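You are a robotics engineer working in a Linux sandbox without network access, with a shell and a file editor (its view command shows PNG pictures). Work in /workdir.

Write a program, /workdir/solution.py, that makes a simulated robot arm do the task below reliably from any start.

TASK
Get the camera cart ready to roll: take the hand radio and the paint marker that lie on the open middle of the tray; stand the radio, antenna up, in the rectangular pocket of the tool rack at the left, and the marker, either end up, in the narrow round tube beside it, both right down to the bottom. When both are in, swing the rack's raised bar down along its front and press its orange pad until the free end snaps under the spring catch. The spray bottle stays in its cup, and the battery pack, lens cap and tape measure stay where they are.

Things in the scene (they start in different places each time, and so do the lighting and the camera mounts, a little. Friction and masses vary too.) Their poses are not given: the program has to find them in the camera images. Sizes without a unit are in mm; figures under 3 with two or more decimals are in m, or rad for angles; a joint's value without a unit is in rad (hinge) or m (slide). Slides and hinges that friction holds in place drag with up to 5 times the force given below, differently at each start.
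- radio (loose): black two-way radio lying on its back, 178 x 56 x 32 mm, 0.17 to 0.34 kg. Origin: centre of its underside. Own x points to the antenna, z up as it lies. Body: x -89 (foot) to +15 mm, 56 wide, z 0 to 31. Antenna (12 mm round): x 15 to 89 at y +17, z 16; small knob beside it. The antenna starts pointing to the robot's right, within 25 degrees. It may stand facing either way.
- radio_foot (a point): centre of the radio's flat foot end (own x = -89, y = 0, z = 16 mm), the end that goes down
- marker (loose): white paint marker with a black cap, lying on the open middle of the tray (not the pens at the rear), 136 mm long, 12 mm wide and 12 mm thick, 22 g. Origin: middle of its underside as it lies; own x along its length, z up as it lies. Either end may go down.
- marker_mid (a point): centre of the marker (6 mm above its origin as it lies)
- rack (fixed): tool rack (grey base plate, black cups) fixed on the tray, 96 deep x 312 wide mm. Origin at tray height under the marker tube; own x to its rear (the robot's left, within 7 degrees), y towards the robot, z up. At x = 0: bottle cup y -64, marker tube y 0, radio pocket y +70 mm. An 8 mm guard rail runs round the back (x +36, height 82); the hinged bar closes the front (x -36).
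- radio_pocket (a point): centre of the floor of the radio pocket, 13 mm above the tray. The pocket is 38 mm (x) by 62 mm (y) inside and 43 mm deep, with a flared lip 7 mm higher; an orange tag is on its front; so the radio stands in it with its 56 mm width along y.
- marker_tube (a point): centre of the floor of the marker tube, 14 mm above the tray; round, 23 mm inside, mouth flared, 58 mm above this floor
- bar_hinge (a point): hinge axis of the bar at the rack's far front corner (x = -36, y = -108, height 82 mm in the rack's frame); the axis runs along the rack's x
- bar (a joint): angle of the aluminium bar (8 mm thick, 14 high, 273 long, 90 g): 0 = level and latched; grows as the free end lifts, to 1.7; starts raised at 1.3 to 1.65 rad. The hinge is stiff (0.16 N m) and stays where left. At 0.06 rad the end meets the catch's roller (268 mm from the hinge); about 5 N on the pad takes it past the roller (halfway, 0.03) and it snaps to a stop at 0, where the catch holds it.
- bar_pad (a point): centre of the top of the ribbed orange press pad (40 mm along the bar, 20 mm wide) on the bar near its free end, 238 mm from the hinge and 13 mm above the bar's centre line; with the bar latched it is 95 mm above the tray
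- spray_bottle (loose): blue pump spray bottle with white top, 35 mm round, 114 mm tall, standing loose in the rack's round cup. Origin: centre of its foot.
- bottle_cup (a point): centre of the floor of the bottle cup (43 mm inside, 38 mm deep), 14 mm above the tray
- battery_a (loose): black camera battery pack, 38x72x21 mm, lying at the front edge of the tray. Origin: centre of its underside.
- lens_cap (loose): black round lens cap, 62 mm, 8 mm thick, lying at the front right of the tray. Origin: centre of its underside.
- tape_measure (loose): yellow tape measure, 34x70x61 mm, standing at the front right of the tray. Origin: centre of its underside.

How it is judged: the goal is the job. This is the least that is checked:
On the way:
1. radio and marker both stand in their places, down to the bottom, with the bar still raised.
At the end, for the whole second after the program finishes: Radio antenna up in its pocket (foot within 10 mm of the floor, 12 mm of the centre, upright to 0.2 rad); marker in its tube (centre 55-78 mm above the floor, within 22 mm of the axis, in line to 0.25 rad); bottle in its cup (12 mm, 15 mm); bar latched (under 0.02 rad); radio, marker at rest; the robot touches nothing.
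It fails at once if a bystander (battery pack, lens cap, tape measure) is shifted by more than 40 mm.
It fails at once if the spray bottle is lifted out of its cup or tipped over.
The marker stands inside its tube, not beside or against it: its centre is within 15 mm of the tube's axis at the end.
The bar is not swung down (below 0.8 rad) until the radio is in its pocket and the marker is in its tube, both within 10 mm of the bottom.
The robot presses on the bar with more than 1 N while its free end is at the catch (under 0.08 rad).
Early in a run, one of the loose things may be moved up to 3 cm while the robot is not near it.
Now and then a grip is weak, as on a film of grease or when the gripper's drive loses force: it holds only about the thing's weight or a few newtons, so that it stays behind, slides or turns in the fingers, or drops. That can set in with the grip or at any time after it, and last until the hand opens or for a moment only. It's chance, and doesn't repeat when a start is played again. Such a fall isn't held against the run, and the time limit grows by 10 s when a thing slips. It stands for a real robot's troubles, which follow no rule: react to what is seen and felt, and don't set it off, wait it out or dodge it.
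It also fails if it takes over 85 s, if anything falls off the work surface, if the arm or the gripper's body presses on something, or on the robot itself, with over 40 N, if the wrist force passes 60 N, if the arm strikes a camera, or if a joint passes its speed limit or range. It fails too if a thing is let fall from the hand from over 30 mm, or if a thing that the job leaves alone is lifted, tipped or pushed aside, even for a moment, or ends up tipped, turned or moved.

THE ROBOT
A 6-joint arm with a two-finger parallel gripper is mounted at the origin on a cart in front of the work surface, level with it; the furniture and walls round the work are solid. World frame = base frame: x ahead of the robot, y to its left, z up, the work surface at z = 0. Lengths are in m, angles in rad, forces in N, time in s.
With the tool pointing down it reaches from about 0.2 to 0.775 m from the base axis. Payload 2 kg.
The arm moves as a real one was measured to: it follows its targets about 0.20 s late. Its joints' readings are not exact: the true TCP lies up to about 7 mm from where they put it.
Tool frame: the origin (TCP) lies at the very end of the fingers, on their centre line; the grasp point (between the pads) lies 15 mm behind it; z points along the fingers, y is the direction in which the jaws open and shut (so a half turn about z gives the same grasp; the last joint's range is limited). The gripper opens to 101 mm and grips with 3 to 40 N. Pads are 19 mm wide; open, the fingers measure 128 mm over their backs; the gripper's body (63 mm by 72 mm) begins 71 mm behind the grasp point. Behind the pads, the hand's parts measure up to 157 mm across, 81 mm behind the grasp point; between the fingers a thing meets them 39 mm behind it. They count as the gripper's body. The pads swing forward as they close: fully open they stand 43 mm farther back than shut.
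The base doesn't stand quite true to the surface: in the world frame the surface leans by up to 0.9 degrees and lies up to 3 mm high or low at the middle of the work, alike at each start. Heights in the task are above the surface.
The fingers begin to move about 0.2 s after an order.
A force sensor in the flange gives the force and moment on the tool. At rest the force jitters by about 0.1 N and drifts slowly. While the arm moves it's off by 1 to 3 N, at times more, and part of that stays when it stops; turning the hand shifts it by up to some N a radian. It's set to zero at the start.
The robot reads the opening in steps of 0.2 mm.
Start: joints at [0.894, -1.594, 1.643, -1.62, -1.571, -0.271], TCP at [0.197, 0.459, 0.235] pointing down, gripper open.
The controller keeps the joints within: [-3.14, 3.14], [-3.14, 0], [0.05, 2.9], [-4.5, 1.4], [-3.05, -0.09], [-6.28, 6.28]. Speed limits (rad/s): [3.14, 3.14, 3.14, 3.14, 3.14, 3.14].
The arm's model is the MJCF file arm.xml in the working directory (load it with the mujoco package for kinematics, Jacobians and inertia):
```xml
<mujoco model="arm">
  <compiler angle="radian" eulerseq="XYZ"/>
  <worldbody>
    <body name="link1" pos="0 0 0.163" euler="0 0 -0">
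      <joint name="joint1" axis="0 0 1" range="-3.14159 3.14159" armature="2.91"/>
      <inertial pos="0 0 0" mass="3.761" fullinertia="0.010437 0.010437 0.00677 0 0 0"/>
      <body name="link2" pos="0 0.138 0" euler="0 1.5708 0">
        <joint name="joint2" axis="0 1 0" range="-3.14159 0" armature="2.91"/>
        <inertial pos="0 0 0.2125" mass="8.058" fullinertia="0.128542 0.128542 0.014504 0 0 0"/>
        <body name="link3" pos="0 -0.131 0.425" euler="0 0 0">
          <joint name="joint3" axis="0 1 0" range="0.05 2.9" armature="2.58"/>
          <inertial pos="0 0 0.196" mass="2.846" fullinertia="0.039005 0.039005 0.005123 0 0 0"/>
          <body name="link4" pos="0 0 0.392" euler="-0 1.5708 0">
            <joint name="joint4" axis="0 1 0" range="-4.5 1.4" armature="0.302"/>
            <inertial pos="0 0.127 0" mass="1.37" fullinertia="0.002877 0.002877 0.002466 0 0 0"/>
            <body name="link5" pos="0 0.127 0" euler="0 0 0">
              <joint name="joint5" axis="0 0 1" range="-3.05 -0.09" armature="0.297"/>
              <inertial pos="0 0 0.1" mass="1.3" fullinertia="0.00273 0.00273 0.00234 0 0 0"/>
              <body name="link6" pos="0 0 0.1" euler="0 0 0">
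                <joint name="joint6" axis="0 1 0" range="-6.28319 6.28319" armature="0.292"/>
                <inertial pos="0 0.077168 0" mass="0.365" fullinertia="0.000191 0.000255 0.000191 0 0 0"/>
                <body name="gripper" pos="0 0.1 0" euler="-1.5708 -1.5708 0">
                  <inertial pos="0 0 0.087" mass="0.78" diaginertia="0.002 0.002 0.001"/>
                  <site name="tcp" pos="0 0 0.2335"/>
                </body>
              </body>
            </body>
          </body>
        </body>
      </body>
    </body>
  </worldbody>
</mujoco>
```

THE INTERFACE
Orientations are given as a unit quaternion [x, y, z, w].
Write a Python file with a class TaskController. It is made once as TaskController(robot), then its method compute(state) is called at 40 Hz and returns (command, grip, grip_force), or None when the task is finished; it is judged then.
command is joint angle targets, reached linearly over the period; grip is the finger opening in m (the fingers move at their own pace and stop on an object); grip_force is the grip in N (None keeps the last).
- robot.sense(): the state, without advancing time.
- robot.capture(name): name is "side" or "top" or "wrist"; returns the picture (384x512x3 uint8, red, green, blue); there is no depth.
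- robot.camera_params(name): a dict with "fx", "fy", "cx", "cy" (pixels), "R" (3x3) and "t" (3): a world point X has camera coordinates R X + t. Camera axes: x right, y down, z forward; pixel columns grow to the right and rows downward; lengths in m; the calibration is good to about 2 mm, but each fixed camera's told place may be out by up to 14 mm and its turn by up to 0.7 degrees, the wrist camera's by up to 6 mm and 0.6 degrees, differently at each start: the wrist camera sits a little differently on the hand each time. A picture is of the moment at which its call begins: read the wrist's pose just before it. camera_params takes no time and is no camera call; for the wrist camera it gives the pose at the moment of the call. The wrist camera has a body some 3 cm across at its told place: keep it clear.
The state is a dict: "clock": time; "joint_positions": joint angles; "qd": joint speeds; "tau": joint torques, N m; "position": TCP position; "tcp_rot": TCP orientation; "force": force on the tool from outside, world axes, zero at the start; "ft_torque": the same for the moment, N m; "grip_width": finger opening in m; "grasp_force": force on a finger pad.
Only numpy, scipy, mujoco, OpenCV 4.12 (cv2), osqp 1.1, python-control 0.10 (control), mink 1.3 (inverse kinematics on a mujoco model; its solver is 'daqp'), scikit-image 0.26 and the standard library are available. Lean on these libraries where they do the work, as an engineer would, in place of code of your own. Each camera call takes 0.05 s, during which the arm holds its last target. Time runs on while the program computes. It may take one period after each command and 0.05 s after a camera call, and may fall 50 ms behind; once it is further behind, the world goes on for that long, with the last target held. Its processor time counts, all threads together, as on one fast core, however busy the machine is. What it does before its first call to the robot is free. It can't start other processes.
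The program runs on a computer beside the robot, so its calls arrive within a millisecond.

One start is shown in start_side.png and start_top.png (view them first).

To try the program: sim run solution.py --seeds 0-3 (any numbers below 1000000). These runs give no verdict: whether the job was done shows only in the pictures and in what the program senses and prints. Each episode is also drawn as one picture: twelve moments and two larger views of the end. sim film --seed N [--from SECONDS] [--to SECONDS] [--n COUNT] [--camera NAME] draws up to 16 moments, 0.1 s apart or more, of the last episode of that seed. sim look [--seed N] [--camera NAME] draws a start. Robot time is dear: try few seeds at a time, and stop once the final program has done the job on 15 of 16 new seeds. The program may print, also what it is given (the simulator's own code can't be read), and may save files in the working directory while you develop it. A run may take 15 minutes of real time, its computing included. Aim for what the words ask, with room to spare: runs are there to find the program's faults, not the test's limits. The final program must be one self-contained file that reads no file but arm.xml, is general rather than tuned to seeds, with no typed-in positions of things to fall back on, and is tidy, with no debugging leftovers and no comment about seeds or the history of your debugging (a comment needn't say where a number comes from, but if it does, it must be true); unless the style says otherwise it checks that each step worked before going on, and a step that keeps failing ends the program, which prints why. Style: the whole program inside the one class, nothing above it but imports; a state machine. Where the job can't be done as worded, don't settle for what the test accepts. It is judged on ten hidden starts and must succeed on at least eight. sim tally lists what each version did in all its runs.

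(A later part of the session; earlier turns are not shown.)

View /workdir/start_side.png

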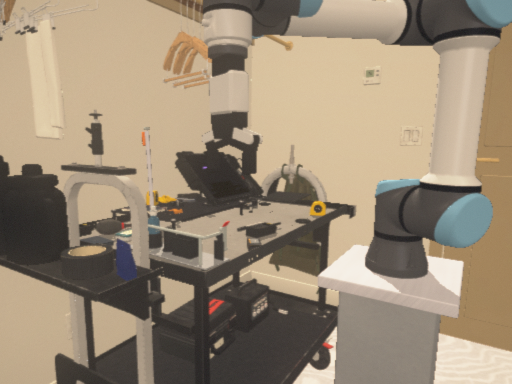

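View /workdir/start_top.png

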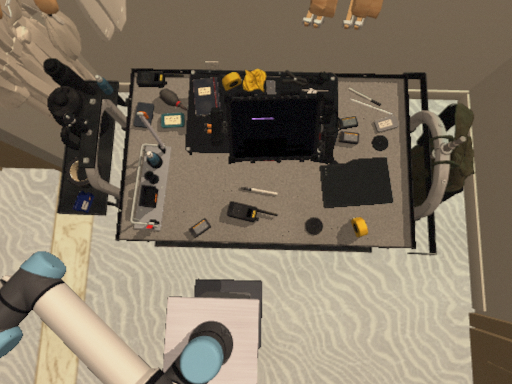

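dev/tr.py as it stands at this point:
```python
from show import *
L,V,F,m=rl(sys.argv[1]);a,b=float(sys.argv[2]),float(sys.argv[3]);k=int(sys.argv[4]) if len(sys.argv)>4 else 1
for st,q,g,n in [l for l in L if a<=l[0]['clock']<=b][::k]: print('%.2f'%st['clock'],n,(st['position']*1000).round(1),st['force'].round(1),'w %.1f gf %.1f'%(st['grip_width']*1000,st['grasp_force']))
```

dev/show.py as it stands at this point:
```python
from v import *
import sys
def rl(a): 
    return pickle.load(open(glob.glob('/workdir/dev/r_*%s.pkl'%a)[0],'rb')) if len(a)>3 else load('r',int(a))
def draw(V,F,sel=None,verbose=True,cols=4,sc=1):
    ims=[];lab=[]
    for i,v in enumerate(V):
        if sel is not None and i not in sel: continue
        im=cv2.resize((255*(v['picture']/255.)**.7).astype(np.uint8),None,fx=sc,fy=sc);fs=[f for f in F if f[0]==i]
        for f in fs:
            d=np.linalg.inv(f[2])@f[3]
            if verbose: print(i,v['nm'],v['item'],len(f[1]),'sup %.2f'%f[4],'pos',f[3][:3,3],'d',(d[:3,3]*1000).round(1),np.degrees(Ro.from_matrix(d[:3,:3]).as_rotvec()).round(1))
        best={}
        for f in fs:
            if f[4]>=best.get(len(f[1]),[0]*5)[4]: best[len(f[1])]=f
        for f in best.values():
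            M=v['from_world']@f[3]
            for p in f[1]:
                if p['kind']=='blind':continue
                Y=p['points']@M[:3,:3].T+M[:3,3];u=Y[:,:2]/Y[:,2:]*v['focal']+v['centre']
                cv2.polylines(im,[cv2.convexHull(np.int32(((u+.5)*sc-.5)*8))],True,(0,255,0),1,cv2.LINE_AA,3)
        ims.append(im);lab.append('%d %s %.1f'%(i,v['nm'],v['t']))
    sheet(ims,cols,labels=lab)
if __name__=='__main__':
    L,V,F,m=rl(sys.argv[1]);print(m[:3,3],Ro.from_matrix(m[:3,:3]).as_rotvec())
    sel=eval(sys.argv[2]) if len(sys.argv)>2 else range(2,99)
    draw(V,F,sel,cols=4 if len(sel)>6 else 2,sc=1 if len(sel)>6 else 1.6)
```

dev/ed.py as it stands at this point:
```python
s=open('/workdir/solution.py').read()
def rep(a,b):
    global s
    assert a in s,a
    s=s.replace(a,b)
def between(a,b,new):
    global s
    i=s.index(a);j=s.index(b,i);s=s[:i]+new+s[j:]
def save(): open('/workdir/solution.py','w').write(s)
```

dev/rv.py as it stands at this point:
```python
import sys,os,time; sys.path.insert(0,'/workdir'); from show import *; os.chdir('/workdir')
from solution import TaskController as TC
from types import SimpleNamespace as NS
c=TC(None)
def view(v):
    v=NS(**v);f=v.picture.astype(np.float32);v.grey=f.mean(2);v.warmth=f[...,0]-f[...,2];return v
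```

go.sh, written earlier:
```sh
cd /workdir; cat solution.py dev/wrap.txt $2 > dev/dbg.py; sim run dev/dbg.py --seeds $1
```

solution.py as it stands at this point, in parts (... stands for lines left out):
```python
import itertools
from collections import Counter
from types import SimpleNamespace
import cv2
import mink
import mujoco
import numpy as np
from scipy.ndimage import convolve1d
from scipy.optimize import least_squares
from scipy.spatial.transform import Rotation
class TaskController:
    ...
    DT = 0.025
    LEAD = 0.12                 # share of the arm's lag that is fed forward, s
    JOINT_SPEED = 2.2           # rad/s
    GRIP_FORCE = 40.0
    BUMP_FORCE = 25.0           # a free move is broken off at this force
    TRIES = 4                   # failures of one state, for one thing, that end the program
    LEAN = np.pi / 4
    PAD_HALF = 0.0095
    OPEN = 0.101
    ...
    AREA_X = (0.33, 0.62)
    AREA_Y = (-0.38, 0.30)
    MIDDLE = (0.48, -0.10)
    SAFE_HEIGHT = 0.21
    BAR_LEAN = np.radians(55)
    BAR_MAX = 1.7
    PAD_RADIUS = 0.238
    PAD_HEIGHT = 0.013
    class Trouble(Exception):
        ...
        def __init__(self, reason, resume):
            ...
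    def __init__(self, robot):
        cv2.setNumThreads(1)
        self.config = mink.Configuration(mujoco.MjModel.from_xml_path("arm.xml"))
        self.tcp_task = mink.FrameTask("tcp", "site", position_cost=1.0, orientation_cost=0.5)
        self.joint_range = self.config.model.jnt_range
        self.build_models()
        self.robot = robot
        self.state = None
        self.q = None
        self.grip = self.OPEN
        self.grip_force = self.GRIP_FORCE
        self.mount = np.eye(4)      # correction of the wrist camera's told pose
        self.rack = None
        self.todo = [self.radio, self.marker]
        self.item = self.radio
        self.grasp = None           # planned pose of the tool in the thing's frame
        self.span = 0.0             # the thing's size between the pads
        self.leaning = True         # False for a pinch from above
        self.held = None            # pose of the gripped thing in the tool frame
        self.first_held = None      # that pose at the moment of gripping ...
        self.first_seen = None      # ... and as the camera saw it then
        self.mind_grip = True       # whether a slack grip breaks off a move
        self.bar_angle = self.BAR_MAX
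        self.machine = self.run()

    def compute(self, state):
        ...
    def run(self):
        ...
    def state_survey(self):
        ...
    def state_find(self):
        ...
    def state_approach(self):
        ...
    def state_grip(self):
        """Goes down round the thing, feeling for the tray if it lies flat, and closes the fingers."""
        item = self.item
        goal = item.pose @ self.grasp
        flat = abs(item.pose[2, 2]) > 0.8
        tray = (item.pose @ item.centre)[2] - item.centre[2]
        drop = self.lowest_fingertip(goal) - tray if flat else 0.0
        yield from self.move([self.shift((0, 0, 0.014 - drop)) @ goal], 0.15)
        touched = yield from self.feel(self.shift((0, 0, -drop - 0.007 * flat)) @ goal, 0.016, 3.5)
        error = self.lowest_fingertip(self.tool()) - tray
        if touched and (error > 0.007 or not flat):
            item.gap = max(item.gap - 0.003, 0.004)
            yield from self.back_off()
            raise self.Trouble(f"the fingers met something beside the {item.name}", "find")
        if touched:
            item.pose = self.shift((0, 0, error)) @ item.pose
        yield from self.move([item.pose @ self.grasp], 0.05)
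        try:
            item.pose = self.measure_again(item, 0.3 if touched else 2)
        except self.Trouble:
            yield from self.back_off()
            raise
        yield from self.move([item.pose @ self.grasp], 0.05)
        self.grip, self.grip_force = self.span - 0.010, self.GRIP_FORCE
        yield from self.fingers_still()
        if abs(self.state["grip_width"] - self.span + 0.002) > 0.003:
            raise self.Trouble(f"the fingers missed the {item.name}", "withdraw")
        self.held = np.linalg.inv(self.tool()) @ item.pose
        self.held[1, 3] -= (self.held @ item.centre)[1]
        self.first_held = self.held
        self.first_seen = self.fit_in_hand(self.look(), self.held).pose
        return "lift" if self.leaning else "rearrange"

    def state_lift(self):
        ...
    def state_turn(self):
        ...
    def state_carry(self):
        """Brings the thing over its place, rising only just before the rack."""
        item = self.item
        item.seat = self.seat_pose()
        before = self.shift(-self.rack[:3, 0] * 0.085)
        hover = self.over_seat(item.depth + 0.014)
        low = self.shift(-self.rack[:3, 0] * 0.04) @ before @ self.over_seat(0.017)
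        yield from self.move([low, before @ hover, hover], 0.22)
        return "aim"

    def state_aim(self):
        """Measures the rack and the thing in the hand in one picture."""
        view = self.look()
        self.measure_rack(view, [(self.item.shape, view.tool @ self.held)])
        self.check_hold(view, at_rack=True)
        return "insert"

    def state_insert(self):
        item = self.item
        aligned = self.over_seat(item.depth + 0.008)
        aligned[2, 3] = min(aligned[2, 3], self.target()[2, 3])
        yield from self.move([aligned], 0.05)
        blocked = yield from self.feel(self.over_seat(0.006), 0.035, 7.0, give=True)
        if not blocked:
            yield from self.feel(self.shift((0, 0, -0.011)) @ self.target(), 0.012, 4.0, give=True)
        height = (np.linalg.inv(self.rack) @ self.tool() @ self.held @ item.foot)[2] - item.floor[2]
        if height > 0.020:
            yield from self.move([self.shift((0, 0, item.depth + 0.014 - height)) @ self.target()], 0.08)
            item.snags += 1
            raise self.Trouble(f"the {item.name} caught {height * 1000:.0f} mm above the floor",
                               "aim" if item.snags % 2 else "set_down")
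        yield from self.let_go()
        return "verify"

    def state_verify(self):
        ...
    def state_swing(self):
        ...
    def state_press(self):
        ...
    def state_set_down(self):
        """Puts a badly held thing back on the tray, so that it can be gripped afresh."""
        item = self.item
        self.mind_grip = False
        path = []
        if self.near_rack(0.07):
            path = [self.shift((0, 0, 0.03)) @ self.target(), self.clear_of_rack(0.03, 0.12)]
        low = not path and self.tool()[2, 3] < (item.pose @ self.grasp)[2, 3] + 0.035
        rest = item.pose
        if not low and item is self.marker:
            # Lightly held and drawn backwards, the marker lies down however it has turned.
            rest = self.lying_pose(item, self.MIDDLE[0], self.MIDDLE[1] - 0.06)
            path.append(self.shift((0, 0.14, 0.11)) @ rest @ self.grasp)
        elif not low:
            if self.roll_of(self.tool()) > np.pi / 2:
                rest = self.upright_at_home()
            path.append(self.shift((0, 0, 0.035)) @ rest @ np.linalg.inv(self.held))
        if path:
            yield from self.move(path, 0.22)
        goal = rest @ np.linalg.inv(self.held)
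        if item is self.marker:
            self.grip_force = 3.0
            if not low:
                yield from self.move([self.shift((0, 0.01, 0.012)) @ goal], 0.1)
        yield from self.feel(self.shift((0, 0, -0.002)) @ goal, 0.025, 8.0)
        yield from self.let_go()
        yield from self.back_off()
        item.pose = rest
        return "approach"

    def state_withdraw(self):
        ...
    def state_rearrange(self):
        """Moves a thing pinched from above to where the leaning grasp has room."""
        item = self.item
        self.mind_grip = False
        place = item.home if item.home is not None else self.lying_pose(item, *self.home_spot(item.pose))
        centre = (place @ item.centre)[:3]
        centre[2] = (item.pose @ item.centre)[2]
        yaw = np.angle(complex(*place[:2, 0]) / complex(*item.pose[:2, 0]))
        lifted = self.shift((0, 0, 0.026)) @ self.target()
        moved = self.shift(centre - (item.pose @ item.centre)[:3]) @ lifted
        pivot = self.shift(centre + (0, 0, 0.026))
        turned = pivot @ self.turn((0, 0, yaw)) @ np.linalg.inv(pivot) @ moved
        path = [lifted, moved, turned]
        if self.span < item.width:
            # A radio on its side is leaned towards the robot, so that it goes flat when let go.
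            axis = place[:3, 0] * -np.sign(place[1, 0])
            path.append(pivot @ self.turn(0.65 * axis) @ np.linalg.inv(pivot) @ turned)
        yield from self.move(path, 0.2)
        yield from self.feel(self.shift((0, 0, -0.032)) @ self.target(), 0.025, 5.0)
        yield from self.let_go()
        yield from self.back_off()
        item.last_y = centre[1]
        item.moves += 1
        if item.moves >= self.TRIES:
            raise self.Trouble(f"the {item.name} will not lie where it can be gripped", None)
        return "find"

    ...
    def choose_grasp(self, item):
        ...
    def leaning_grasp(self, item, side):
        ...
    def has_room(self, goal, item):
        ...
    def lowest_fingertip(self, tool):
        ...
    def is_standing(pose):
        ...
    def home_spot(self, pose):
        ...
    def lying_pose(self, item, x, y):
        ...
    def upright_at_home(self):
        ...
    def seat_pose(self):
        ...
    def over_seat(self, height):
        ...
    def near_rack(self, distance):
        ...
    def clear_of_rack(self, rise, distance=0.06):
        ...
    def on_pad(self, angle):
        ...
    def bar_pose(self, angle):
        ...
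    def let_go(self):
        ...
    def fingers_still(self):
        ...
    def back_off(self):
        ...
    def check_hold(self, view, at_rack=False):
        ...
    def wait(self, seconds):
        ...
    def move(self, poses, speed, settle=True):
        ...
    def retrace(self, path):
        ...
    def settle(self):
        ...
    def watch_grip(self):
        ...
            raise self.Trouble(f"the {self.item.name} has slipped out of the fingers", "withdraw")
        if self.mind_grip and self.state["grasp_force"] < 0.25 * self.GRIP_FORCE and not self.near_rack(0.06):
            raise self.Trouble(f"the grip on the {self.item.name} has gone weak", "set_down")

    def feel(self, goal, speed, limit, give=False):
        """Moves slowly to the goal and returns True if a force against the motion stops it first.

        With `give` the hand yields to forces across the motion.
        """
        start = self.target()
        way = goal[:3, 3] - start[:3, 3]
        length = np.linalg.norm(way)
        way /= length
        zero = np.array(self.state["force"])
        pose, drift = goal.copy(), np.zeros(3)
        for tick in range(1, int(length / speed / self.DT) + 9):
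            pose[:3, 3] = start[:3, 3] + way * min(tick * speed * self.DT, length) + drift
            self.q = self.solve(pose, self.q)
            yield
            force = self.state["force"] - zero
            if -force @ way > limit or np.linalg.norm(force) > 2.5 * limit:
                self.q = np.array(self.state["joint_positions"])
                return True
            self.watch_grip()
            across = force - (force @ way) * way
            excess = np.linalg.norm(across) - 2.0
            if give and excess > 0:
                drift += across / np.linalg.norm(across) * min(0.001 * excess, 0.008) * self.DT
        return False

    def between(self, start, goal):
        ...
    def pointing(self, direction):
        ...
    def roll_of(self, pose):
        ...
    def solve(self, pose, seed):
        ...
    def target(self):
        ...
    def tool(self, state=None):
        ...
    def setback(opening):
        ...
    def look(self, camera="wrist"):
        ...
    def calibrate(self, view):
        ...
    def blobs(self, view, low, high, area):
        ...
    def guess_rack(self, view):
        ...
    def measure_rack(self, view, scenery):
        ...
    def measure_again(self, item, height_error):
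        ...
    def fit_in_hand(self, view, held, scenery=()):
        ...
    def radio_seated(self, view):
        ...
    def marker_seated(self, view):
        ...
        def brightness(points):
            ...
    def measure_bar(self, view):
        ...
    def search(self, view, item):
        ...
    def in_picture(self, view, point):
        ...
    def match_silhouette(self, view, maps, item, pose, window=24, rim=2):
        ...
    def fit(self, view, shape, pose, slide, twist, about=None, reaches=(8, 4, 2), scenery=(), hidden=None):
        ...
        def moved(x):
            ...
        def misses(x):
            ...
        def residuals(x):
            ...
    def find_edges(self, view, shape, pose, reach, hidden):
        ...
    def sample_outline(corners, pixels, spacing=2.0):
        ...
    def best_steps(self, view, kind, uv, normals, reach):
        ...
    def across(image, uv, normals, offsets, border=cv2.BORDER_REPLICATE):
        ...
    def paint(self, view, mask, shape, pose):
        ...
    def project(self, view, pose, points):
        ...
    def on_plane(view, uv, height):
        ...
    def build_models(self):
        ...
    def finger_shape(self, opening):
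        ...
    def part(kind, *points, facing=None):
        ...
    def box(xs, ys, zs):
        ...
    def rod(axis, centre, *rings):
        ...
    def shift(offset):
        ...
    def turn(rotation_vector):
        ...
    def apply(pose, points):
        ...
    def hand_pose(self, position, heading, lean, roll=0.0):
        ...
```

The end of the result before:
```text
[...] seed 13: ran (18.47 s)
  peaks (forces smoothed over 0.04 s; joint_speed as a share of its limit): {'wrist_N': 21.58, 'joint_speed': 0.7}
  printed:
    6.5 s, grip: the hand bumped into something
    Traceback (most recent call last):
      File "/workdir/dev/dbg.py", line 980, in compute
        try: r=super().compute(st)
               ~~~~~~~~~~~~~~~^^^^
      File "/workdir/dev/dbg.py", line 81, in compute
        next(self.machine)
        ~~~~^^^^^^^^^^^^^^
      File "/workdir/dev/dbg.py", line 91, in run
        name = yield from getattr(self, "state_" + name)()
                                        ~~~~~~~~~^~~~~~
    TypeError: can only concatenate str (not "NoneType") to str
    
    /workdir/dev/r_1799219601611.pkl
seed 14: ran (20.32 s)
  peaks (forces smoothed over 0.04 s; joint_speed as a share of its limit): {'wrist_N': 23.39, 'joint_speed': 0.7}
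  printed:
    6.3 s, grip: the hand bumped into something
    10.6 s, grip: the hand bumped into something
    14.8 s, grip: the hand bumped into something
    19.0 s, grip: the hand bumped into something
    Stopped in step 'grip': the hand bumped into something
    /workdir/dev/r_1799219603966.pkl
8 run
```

```bash
cd /workdir/dev; wc -l ../solution.py; grep -n "    def " ../solution.py | awk '{print $3}' | cut -d'(' -f1| sort | uniq -d; python tr.py 488722 4.4 6.6 2; python -c "
from show import *
L,V,F,m=rl('473645');print([(l[3],round(l[0]['clock'],1)) for l in L[::40]],L[-1][3])"; python show.py 488722 "[3,4,5,6]"
```

```text
962 ../solution.py
__init__
4.40 grip [ 442.9 -105.6   60. ] [0.  0.4 0.5] w 73.0 gf 0.0
4.50 grip [ 443.  -105.7   60.2] [-0.3  0.3  0.2] w 73.0 gf 0.0
4.55 grip [ 443.  -105.7   60.2] [-0.2  0.3  0.2] w 73.0 gf 0.0
4.60 grip [ 443.1 -105.7   60.1] [ 0.1 -0.3  0.3] w 73.0 gf 0.0
4.65 grip [ 443.2 -105.2   59.4] [-0.7 -1.   0.8] w 73.0 gf 0.0
4.70 grip [ 443.7 -103.9   57.2] [-1.  -1.2  0.4] w 73.0 gf 0.0
4.75 grip [ 444.3 -101.4   53.3] [-0.4 -0.2  0.9] w 73.0 gf 0.0
4.80 grip [445.1 -97.7  47.8] [-0.4 -0.5  1.5] w 73.0 gf 0.0
4.85 grip [446.  -93.5  41.8] [0.9 0.  1.5] w 73.0 gf 0.0
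4.90 grip [446.8 -89.2  35.5] [-1.3  1.3  0.2] w 73.0 gf 0.0
4.95 grip [447.8 -84.9  29.2] [ 0.3  1.3 -0.1] w 73.0 gf 0.0
5.00 grip [448.7 -80.7  23. ] [-0.7 -0.1  0.9] w 73.0 gf 0.0
5.05 grip [449.5 -76.7  17.1] [-0.2 -0.2 -0.4] w 73.0 gf 0.0
5.10 grip [450.  -73.3  12.3] [-0.5  0.3 -1.3] w 73.0 gf 0.0
5.15 grip [450.4 -71.1   9.3] [-1.3 -0.1 -0.4] w 73.0 gf 0.0
5.20 grip [450.6 -70.1   7.9] [-0.8  0.8 -0.5] w 73.0 gf 0.0
5.25 grip [450.7 -69.9   7.5] [-0.6  0.2  0.1] w 73.0 gf 0.0
5.30 grip [450.8 -70.    7.5] [-0.3 -0.2  0.3] w 73.0 gf 0.0
5.35 grip [450.9 -70.3   7.5] [-0.3  0.1 -0.1] w 73.0 gf 0.0
5.40 grip [450.9 -70.3   7.3] [0.1 0.2 0.2] w 73.0 gf 0.0
5.45 grip [450.8 -70.4   6.8] [ 0.1  0.4 -0. ] w 73.0 gf 0.0
5.50 grip [450.8 -70.4   6.3] [0.1 0.7 0.3] w 73.0 gf 0.0
5.55 grip [450.8 -70.5   5.6] [-0.7  0.5  0.1] w 73.0 gf 0.0
5.60 grip [450.8 -70.5   4.9] [-0.5  0.8  0.9] w 73.0 gf 0.0
5.65 grip [450.8 -70.5   4.2] [-0.8  0.5  0.9] w 73.0 gf 0.0
5.70 grip [450.8 -70.4   3.4] [-0.7  0.5  0.7] w 73.0 gf 0.0
5.75 grip [450.8 -70.5   2.6] [-0.6  0.2  0.5] w 73.0 gf 0.0
5.80 grip [450.8 -70.5   1.8] [-0.9  0.2  0.5] w 73.0 gf 0.0
5.85 grip [450.8 -70.5   1.1] [-0.2  0.2  0. ] w 73.0 gf 0.0
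5.90 grip [450.8 -70.5   0.3] [-0.2  1.2  0.1] w 73.0 gf 0.0
5.95 grip [450.8 -70.5  -0.6] [0.3 0.9 0.1] w 73.0 gf 0.0
6.00 grip [450.8 -70.5  -1.3] [-0.1  1.1  0.4] w 73.0 gf 0.0
6.05 grip [450.8 -70.5  -2.2] [0.3 0.9 0.2] w 73.0 gf 0.0
6.10 grip [450.8 -70.5  -2.9] [-0.7  0.2  0.1] w 73.0 gf 0.0
6.15 grip [450.9 -70.4  -3.7] [-3.  -0.8 10.4] w 73.0 gf 5.2
6.20 grip [451.1 -70.4  -4.1] [-10.3  -1.5  25.8] w 73.2 gf 12.9
6.25 grip [451.1 -70.4  -4.1] [-10.2  -0.4  24.4] w 73.2 gf 12.2
6.30 find [451.  -70.4  -3.9] [-8.3  0.4 17.8] w 73.2 gf 8.9
6.35 find [451.  -70.4  -3.8] [-6.1  0.7 13.3] w 73.2 gf 6.6
6.40 find [450.9 -70.4  -3.7] [-4.8  1.  10.2] w 73.0 gf 5.0
6.45 find [450.9 -70.5  -3.5] [-2.3  1.9  4.1] w 73.0 gf 1.9
6.50 find [450.8 -71.   -2.4] [-0.7  1.  -0.7] w 73.0 gf 0.0
6.55 find [450.9 -72.6   1. ] [-1.5  1.  -2.3] w 78.1 gf 0.0
6.60 find [451.2 -76.4   8.4] [-1.4  1.4 -1.9] w 84.2 gf 0.0
[('survey', 0.0), ('survey', 1.1), ('find', 2.1), ('find', 3.1), ('approach', 4.2), ('grip', 5.2), ('grip', 6.2), ('lift', 7.3), ('turn', 8.4), ('turn', 9.4), ('carry', 10.4), ('carry', 11.4), ('carry', 12.4)] aim
[-0.0042  0.0031  0.0033] [-0.0012 -0.0015 -0.0021]
3 find radio 4 sup 1.00 pos [ 0.444  -0.1013  0.0007] d [-0.6 -0.2  0.7] [-0. -0. -2.]
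4 approach radio 4 sup 1.00 pos [ 0.4441 -0.1005 -0.0006] d [-0.8 -0.1 -1.4] [0.  0.1 0.2]
5 find radio 4 sup 1.00 pos [ 0.444  -0.1013  0.0006] d [-0.6 -0.2  0.6] [-0. -0. -2.]
6 approach radio 4 sup 1.00 pos [ 0.4441 -0.1005 -0.0006] d [-0.8 -0.1 -1.2] [0.  0.1 0.2]
```

```bash
cd /workdir/dev; python - <<'E'
from ed import *
rep('''in one picture."""
''','''in one picture."""
        yield from self.settle()
''')
rep("before @ hover, hover], 0.22)","before @ hover, hover], 0.22, settle=False)")
rep('''                self.q = np.array(self.state["joint_positions"])
                return True
''','''                self.contact = self.tool()
                self.q = self.solve(self.shift(-0.001 * way) @ self.contact, self.q)
                yield from self.wait(0.2)
                return True
''')
rep("With `give` the hand yields to forces across the motion.","The hand then eases back from the pose of contact. With `give` it yields to forces\n        across the motion.")
rep("        self.bar_angle = self.BAR_MAX\n","        self.contact = None         # tool pose at the latest contact that was felt\n        self.bar_angle = self.BAR_MAX\n")
rep("error = self.lowest_fingertip(self.tool()) - tray","error = self.lowest_fingertip(self.contact) - tray if touched else 0.0")
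rep("0.014 - drop","0.013 - drop")
rep("@ goal, 0.016, 3.5)","@ goal, 0.011, 3.0)")
rep("        if touched:\n            item.pose = self.shift((0, 0, error)) @ item.pose\n","        item.pose = self.shift((0, 0, error)) @ item.pose\n")
rep("self.target(), 0.012, 4.0, give=True)","self.target(), 0.010, 4.0, give=True)")
rep("@ goal, 0.025, 8.0)","@ goal, 0.02, 8.0)")
rep("self.target(), 0.025, 5.0)","self.target(), 0.02, 5.0)")
save()
E
mv r_*.pkl old/; sh go.sh 10
```

```text
seed 10: ran (43.7 s)
  peaks (forces smoothed over 0.04 s; joint_speed as a share of its limit): {'wrist_N': 14.0, 'joint_speed': 0.7}
  printed:
    Done: radio and marker are in the rack and the bar is latched.
    survey 0.0, find 2.0, approach 3.3, grip 4.4, lift 8.0, turn 8.6, carry 10.8, aim 12.7, insert 12.8, verify 16.1, find 17.0, approach 19.6, grip 20.7, lift 24.1, turn 24.8, carry 27.1, aim 29.1, insert 29.3, verify 32.8, swing 33.6, press 39.0
    /workdir/dev/r_1799219913267.pkl
seed 10 drawn, picture: /workdir/pics/film_21_10.png
1 run
```

```bash
cd /workdir/dev; sh go.sh 7-9 | grep -v -e drawn -e "survey 0.0"; sh go.sh 11-14 | grep -v -e drawn -e "survey 0.0"
```

```text
seed 7: ran (56.93 s, 0.06 s of it while the program computed)
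  peaks (forces smoothed over 0.04 s; joint_speed as a share of its limit): {'wrist_N': 12.61, 'joint_speed': 0.7}
  printed:
    7.9 s, lift: the grip on the radio has gone weak
    15.2 s, turn: the radio has slipped out of the fingers
    38.6 s, grip: the marker is not where it was
    44.3 s, grip: the marker is not where it was
    49.9 s, grip: the marker is not where it was
    55.6 s, grip: the marker is not where it was
    Stopped in step 'grip': the marker is not where it was
    /workdir/dev/r_1799220227678.pkl
seed 8: ran (44.08 s)
  peaks (forces smoothed over 0.04 s; joint_speed as a share of its limit): {'wrist_N': 12.89, 'joint_speed': 0.7}
  printed:
    Done: radio and marker are in the rack and the bar is latched.
    /workdir/dev/r_1799220124112.pkl
seed 9: ran (43.88 s)
  peaks (forces smoothed over 0.04 s; joint_speed as a share of its limit): {'wrist_N': 12.72, 'joint_speed': 0.7}
  printed:
    Done: radio and marker are in the rack and the bar is latched.
    /workdir/dev/r_1799220122528.pkl
3 run
seed 11: ran (44.45 s)
  peaks (forces smoothed over 0.04 s; joint_speed as a share of its limit): {'wrist_N': 13.62, 'joint_speed': 0.7}
  printed:
    Done: radio and marker are in the rack and the bar is latched.
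    /workdir/dev/r_1799220470184.pkl
seed 12: ran (50.55 s)
  peaks (forces smoothed over 0.04 s; joint_speed as a share of its limit): {'wrist_N': 14.1, 'joint_speed': 0.7}
  printed:
    24.3 s, lift: the grip on the marker has gone weak
    Done: radio and marker are in the rack and the bar is latched.
    /workdir/dev/r_1799220538490.pkl
seed 13: ran (44.3 s)
  peaks (forces smoothed over 0.04 s; joint_speed as a share of its limit): {'wrist_N': 11.96, 'joint_speed': 0.7}
  printed:
    Done: radio and marker are in the rack and the bar is latched.
    /workdir/dev/r_1799220466969.pkl
seed 14: ran (50.4 s, 0.17 s of it while the program computed)
  peaks (forces smoothed over 0.04 s; joint_speed as a share of its limit): {'wrist_N': 15.62, 'joint_speed': 0.7}
  printed:
    8.1 s, lift: the grip on the radio has gone weak
    Done: radio and marker are in the rack and the bar is latched.
    /workdir/dev/r_1799220491850.pkl
4 run
```

```bash
cd /workdir/dev; python show.py 227678 "range(5,29)"; python tr.py 227678 13.2 15.4 3
```

View /tmp/t.png

```text
[-0.0021  0.0014 -0.0015] [-0.0005 -0.0002 -0.0026]
5 grip radio 4 sup 0.97 pos [ 0.4485 -0.1648  0.0013] d [ 0.5 -0.6 -0.8] [-0.  -0.5 -0.2]
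6 grip radio 4 sup 1.00 pos [ 0.4489 -0.1636 -0.0001] d [-1.3 -0.2 -1.3] [0.2 0.3 0.1]
7 approach radio 4 sup 1.00 pos [ 0.4487 -0.1645 -0.0001] d [-0.4  0.1 -1.4] [0.  0.1 0.1]
8 grip radio 4 sup 0.96 pos [ 0.4482 -0.1645  0.0015] d [ 0.1 -0.5 -0.9] [-0.  -0.3 -0.2]
9 grip radio 4 sup 1.00 pos [ 0.4486 -0.1632 -0.    ] d [-1.4 -0.2 -1.5] [0.2 0.4 0.1]
10 lift radio 4 sup 0.95 pos [ 0.4485 -0.1631  0.0243] d [-0.2  0.2 -0.5] [ 0.2 -0.   0.1]
11 find radio 4 sup 1.00 pos [ 0.4478 -0.1681 -0.0006] d [-0.3 -2.5 -0.6] [ 0.   0.  -4.2]
12 approach radio 4 sup 1.00 pos [ 0.4457 -0.1667 -0.001 ] d [-0.9 -2.4 -0.4] [ 0.1 -0.  -0.2]
13 grip radio 4 sup 0.96 pos [ 0.445  -0.167   0.0012] d [ 0.5 -0.6 -0.8] [-0.  -0.5 -0.3]
14 grip radio 4 sup 1.00 pos [ 0.4454 -0.1658 -0.0001] d [-1.3 -0.2 -1.4] [0.2 0.3 0.1]
15 lift radio 4 sup 0.89 pos [ 0.4454 -0.1655  0.0239] d [-0.4  0.2 -0.8] [0.2 0.2 0.1]
16 turn radio 4 sup 0.85 pos [ 0.4592 -0.1115  0.1143] d [-0.8  0.4 -1.4] [0.2 0.6 0.2]
17 aim radio 9 sup 0.88 pos [0.581  0.2384 0.003 ] d [ 3.2 -2.2  2.4] [-0.1 -0.6 -0. ]
17 aim radio 4 sup 0.87 pos [0.506  0.257  0.1643] d [ 0.3  0.2 -0.5] [ 0.1 -1.   0.1]
18 verify radio 4 sup 0.79 pos [0.5113 0.2555 0.1011] d [ 0.3 -4.1  0. ] [ 0.6 -0.2 -1.6]
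19 find marker 2 sup 0.92 pos [ 0.5605 -0.1593 -0.0003] d [ 0.7 -0.5 -0.3] [-0. -0. -1.]
20 approach marker 2 sup 0.93 pos [ 0.5572 -0.1594 -0.0009] d [ 0.6 -3.2 -0.5] [-0.  -0.1 -1.1]
21 grip marker 2 sup 0.53 pos [ 0.5565 -0.1616  0.0025] d [ 2.3 -0.4 -0. ] [ 0.  -0.1  0.2]
22 find marker 2 sup 0.94 pos [ 0.5605 -0.1593 -0.0003] d [ 3.3 -0.4 -0.3] [-0. -0. -1.]
23 approach marker 2 sup 0.93 pos [ 0.5572 -0.1594 -0.0009] d [ 0.5 -3.2 -0.5] [-0.  -0.1 -1.1]
24 grip marker 2 sup 0.53 pos [ 0.5565 -0.1616  0.0025] d [ 2.2 -0.4 -0. ] [ 0.  -0.1  0.2]
25 find marker 2 sup 0.94 pos [ 0.5605 -0.1593 -0.0003] d [ 3.3 -0.4 -0.3] [-0. -0. -1.]
26 approach marker 2 sup 0.93 pos [ 0.5572 -0.1595 -0.0009] d [ 0.5 -3.2 -0.5] [-0.  -0.1 -1.1]
27 grip marker 2 sup 0.53 pos [ 0.5565 -0.1616  0.0025] d [ 2.2 -0.4 -0. ] [ 0.  -0.1  0.2]
28 find marker 2 sup 0.94 pos [ 0.5605 -0.1593 -0.0003] d [ 3.3 -0.4 -0.3] [-0. -0. -1.]
13.20 grip [ 456.5 -134.7   -1.7] [-0.3 -1.4  0.2] w 73.0 gf 0.0
13.28 grip [ 456.5 -134.7    1.1] [-0.3 -1.7  0.2] w 73.0 gf 0.0
13.35 grip [ 456.5 -134.8    4.5] [-0.2 -1.7  0.9] w 73.0 gf 0.0
13.43 grip [ 456.6 -134.8    6.3] [-0.7 -1.3  0.6] w 73.0 gf 0.0
13.55 grip [ 456.5 -134.8    6.5] [-0.5 -1.4  0.5] w 73.0 gf 0.0
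13.62 grip [ 456.5 -134.8    6.5] [-0.3 -1.2  0.6] w 73.0 gf 0.0
13.70 grip [ 456.3 -134.7    6. ] [-0.5 -1.5  0.3] w 73.0 gf 0.0
13.78 grip [ 456.1 -134.7    5.5] [-0.6 -1.1  0.5] w 73.0 gf 0.0
13.85 grip [ 456.  -134.7    5.3] [-0.4 -1.3  0.6] w 73.0 gf 0.0
13.93 grip [ 456.  -134.7    5.3] [-0.5 -1.5  0.5] w 73.0 gf 0.0
14.00 grip [ 456.  -134.7    5.3] [-0.5 -1.3  0.7] w 73.0 gf 0.0
14.07 grip [ 456.1 -134.8    5.3] [-0.4 -1.4  0.5] w 64.8 gf 0.0
14.15 grip [ 456.1 -134.8    5.3] [ 3.2 -2.6  3. ] w 55.3 gf 1.1
14.22 grip [ 456.3 -134.8    5.7] [-2.2 -1.9 10.3] w 53.4 gf 38.3
14.35 lift [ 456.3 -134.8    5.7] [-1.9 -2.2 10.2] w 53.4 gf 38.3
14.43 lift [ 456.3 -134.8    5.7] [-1.8 -2.   9.8] w 53.4 gf 38.3
14.50 lift [ 456.1 -134.7    6.2] [-1.2 -2.2 -3.1] w 53.4 gf 40.8
14.57 lift [ 455.8 -134.5   10.5] [-0.7 -1.  -4.2] w 53.4 gf 40.9
14.65 lift [ 455.9 -134.6   19.6] [-1.4 -1.2 -2.5] w 53.4 gf 40.8
14.72 lift [ 456.1 -134.9   27.5] [-0.8 -1.7 -0.6] w 53.4 gf 40.8
14.80 lift [ 456.1 -134.9   30.4] [-0.8 -1.4 -1. ] w 53.4 gf 40.9
14.88 lift [ 456.  -134.8   30.7] [-0.6 -1.8 -1.8] w 53.4 gf 40.9
15.00 turn [ 455.9 -134.7   30.4] [-0.5 -1.9 -2.2] w 53.4 gf 40.9
15.07 turn [ 455.9 -134.7   30.3] [-0.3 -1.7 -2.3] w 53.4 gf 40.9
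15.15 turn [ 455.9 -134.7   30.6] [-0.2 -1.4 -2.8] w 53.4 gf 40.9
15.22 withdraw [ 456.  -134.6   33.2] [ 1.9 -2.2  1.9] w 47.3 gf 0.8
15.30 withdraw [ 456.  -134.6   39. ] [ 0.7 -2.1  1.7] w 45.0 gf 0.0
15.38 withdraw [ 456.2 -134.6   44.5] [-0.4 -1.5  1. ] w 45.0 gf 0.0
```

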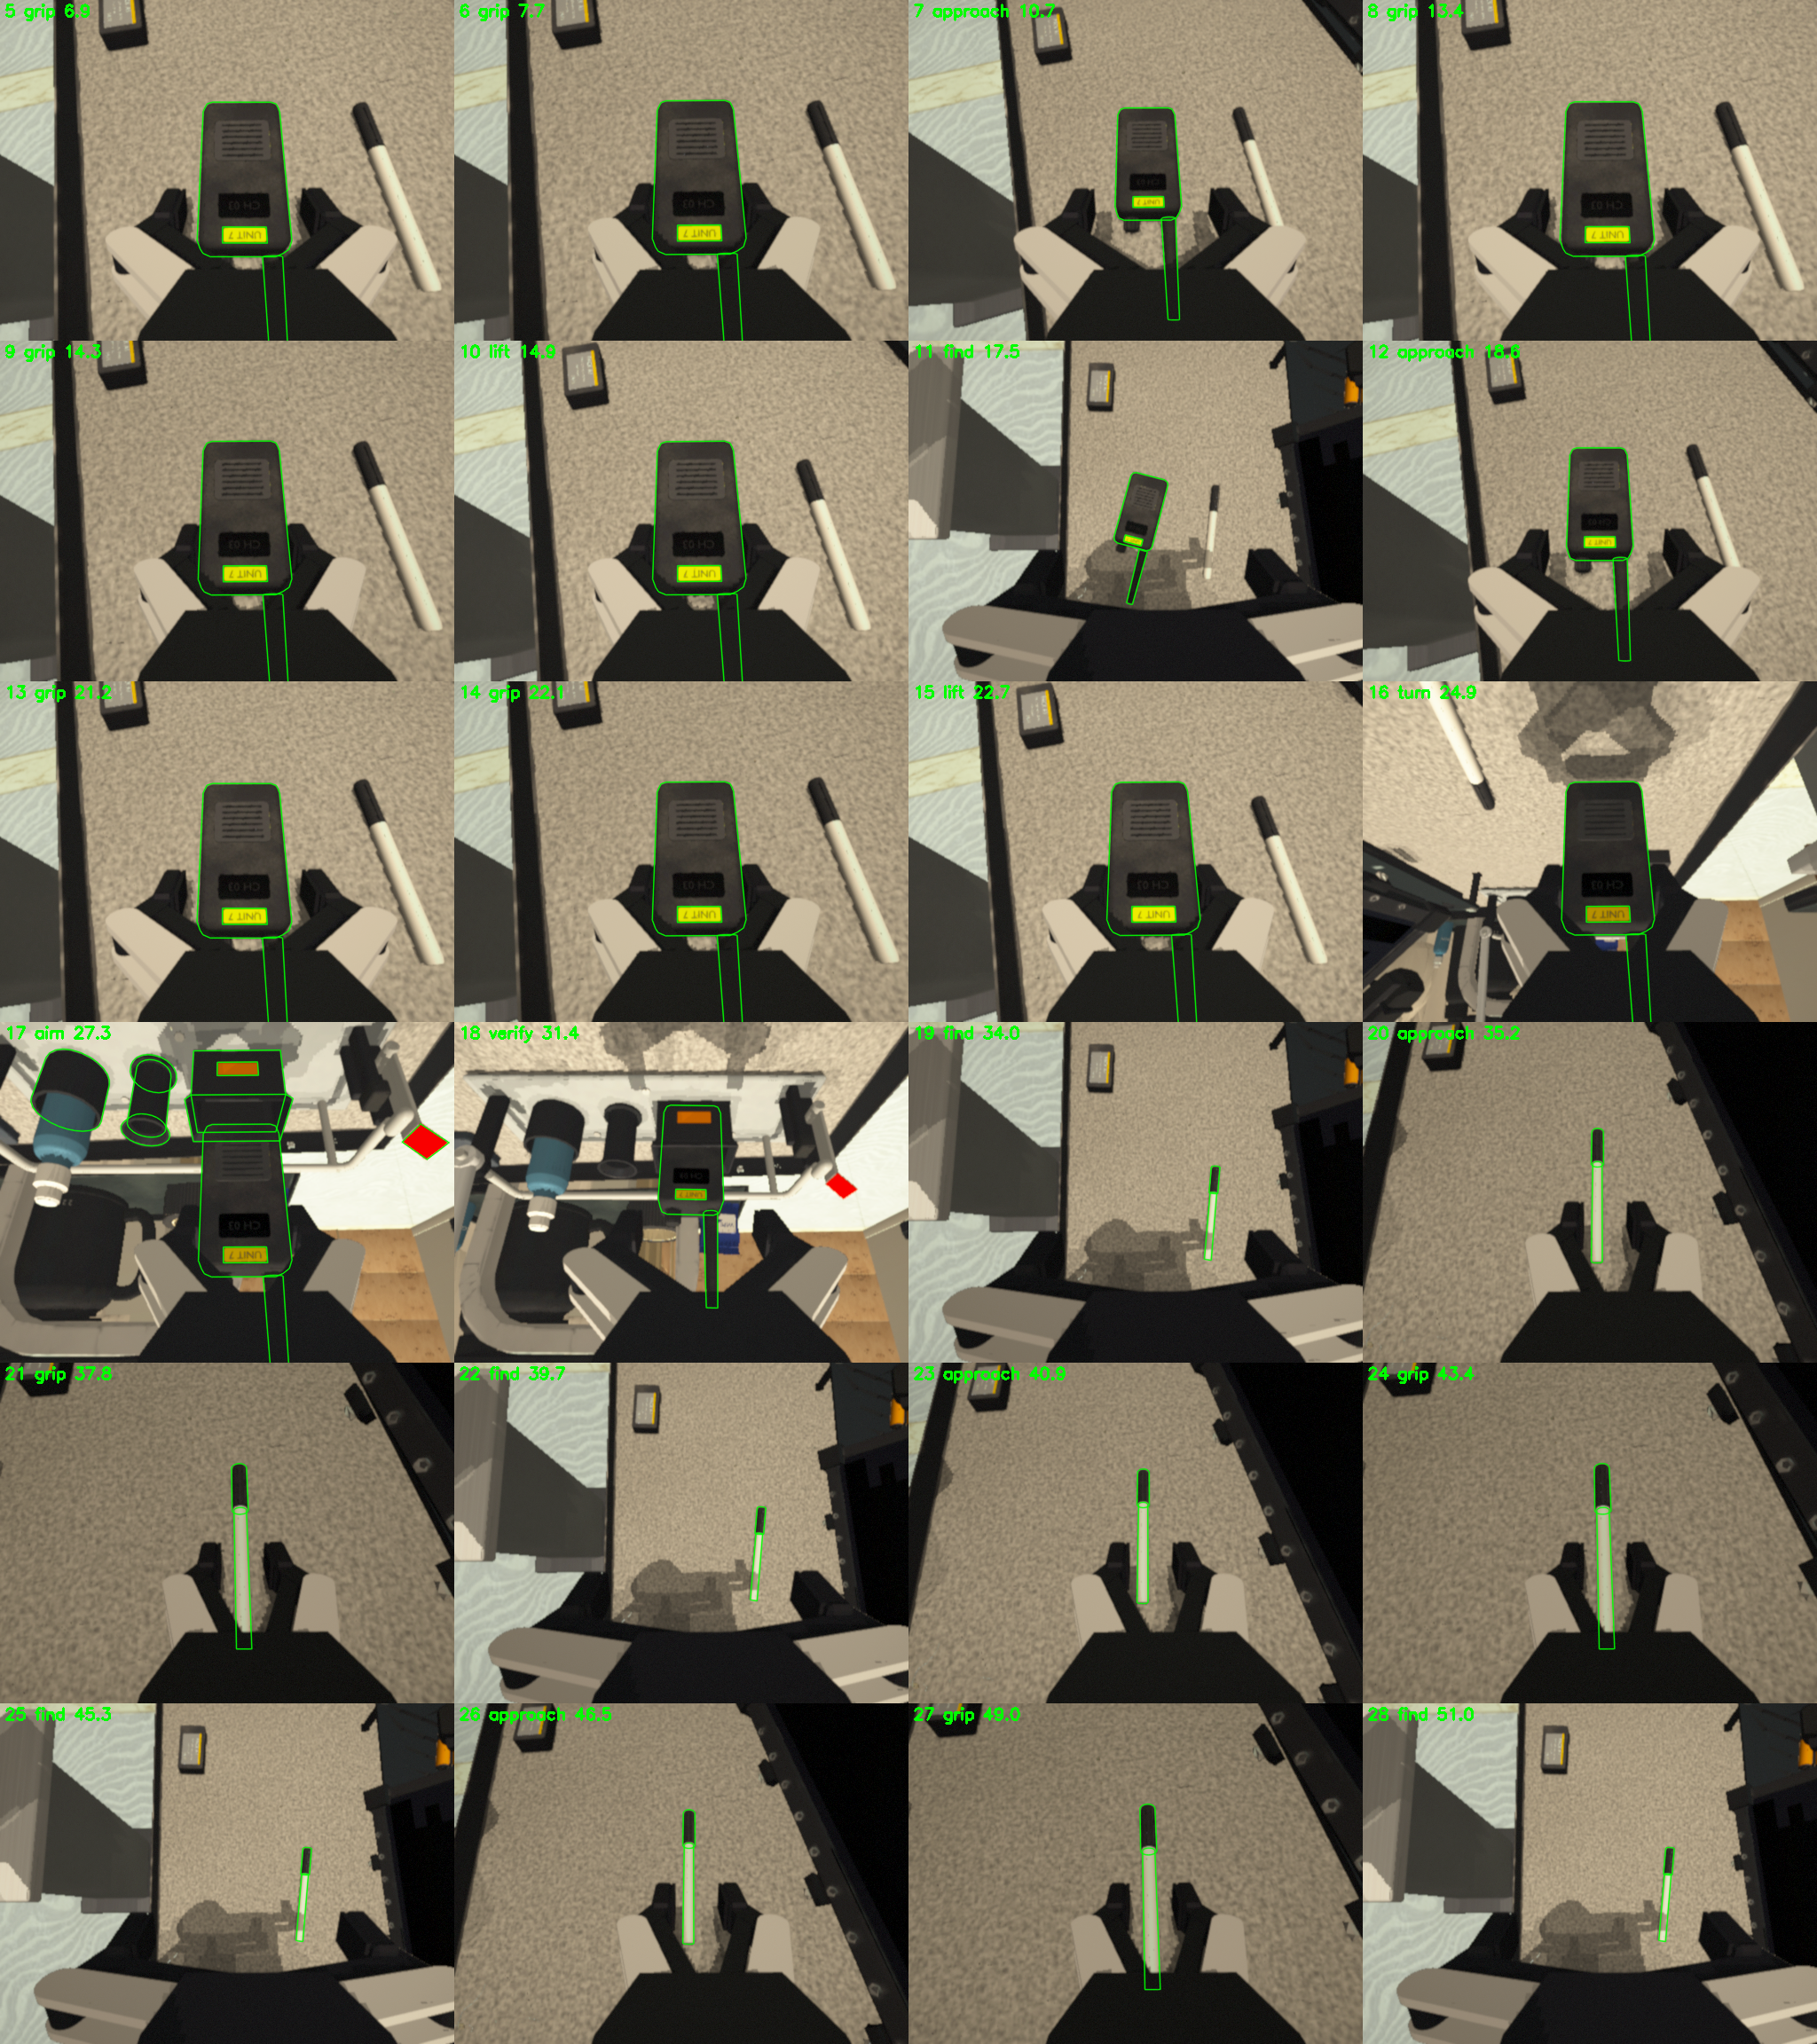

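```bash
cd /workdir/dev; cat > ev2.py <<'E'
from rv import *
from scipy.optimize import least_squares
ims=[]
fs0=c.finger_shape
for fi,dr in ((0,0),(.0002,0),(.0005,0)):
  res=[]
  for a in sorted(glob.glob('dev/r_*.pkl')):
    L,V,F,m=pickle.load(open(a,'rb'))
    c.finger_shape=lambda w:fs0(w+fi)
    c.mount=np.eye(4);c.calibrate(view(V[1]));row=[]
    for it in(c.radio,c.marker):
        i=[i for i,v in enumerate(V) if v['nm']=='grip' and v['item']==it.name][0]
        f=[f for f in F if f[0]==i][0];w=view(V[i]);w.from_world=c.mount@np.linalg.inv(m)@w.from_world
        g=c.fit(w,it.shape,f[2],(5,5,8),(2,2,50),about=c.shift(f[2][:3,3]));row+=[(g.pose[2,3]-f[2][2,3])*1000,g.support]
        if fi==0 and it is c.marker and len(ims)<6:
            u=c.project(w,g.pose,np.array([[-.045,0,.006]]))[0].astype(int);z=zoom(w.picture,u[0]-25,u[1]-45,u[0]+25,u[1]+55,6)
            e=c.find_edges(w,it.shape,g.pose,3,w.hidden)
            for col,U in (((255,0,0),c.project(w,g.pose,e.points)),((0,255,0),e.pixels[e.seen])):
                for p in U: cv2.circle(z,tuple(np.int32((p-u+[25.5,45.5])*6)),1,col,-1)
            ims.append(z)
    res.append(row)
  print(fi);print(np.array(res).T.round(2))
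sheet(ims,6)
E
python ev2.py
```

View /tmp/t.png

```text
0
[[-2.42 -1.31 -2.32 -2.5  -1.81 -2.44 -1.74 -2.05]
 [ 1.    0.97  0.93  1.    0.97  0.98  0.97  0.99]
 [-4.33  0.94 -4.25 -2.72 -2.21 -4.26 -1.05 -3.6 ]
 [ 0.88  0.83  0.88  0.88  0.89  0.89  0.89  0.89]]
0.0002
[[-1.81 -0.73 -1.72 -1.93 -1.18 -1.84 -1.13 -1.44]
 [ 1.    0.97  0.93  1.    0.97  0.98  0.97  0.99]
 [-3.85  1.2  -3.78 -2.45 -1.68 -3.83 -0.67 -3.11]
 [ 0.88  0.83  0.88  0.88  0.89  0.89  0.88  0.89]]
0.0005
[[-0.94  0.14 -0.79 -1.   -0.34 -0.93 -0.21 -0.57]
 [ 1.    0.97  0.93  1.    0.97  1.    0.97  0.99]
 [-3.04  0.92 -2.93 -2.14 -0.96 -3.04  0.08 -2.39]
 [ 0.88  0.89  0.88  0.88  0.89  0.89  0.88  0.89]]
```

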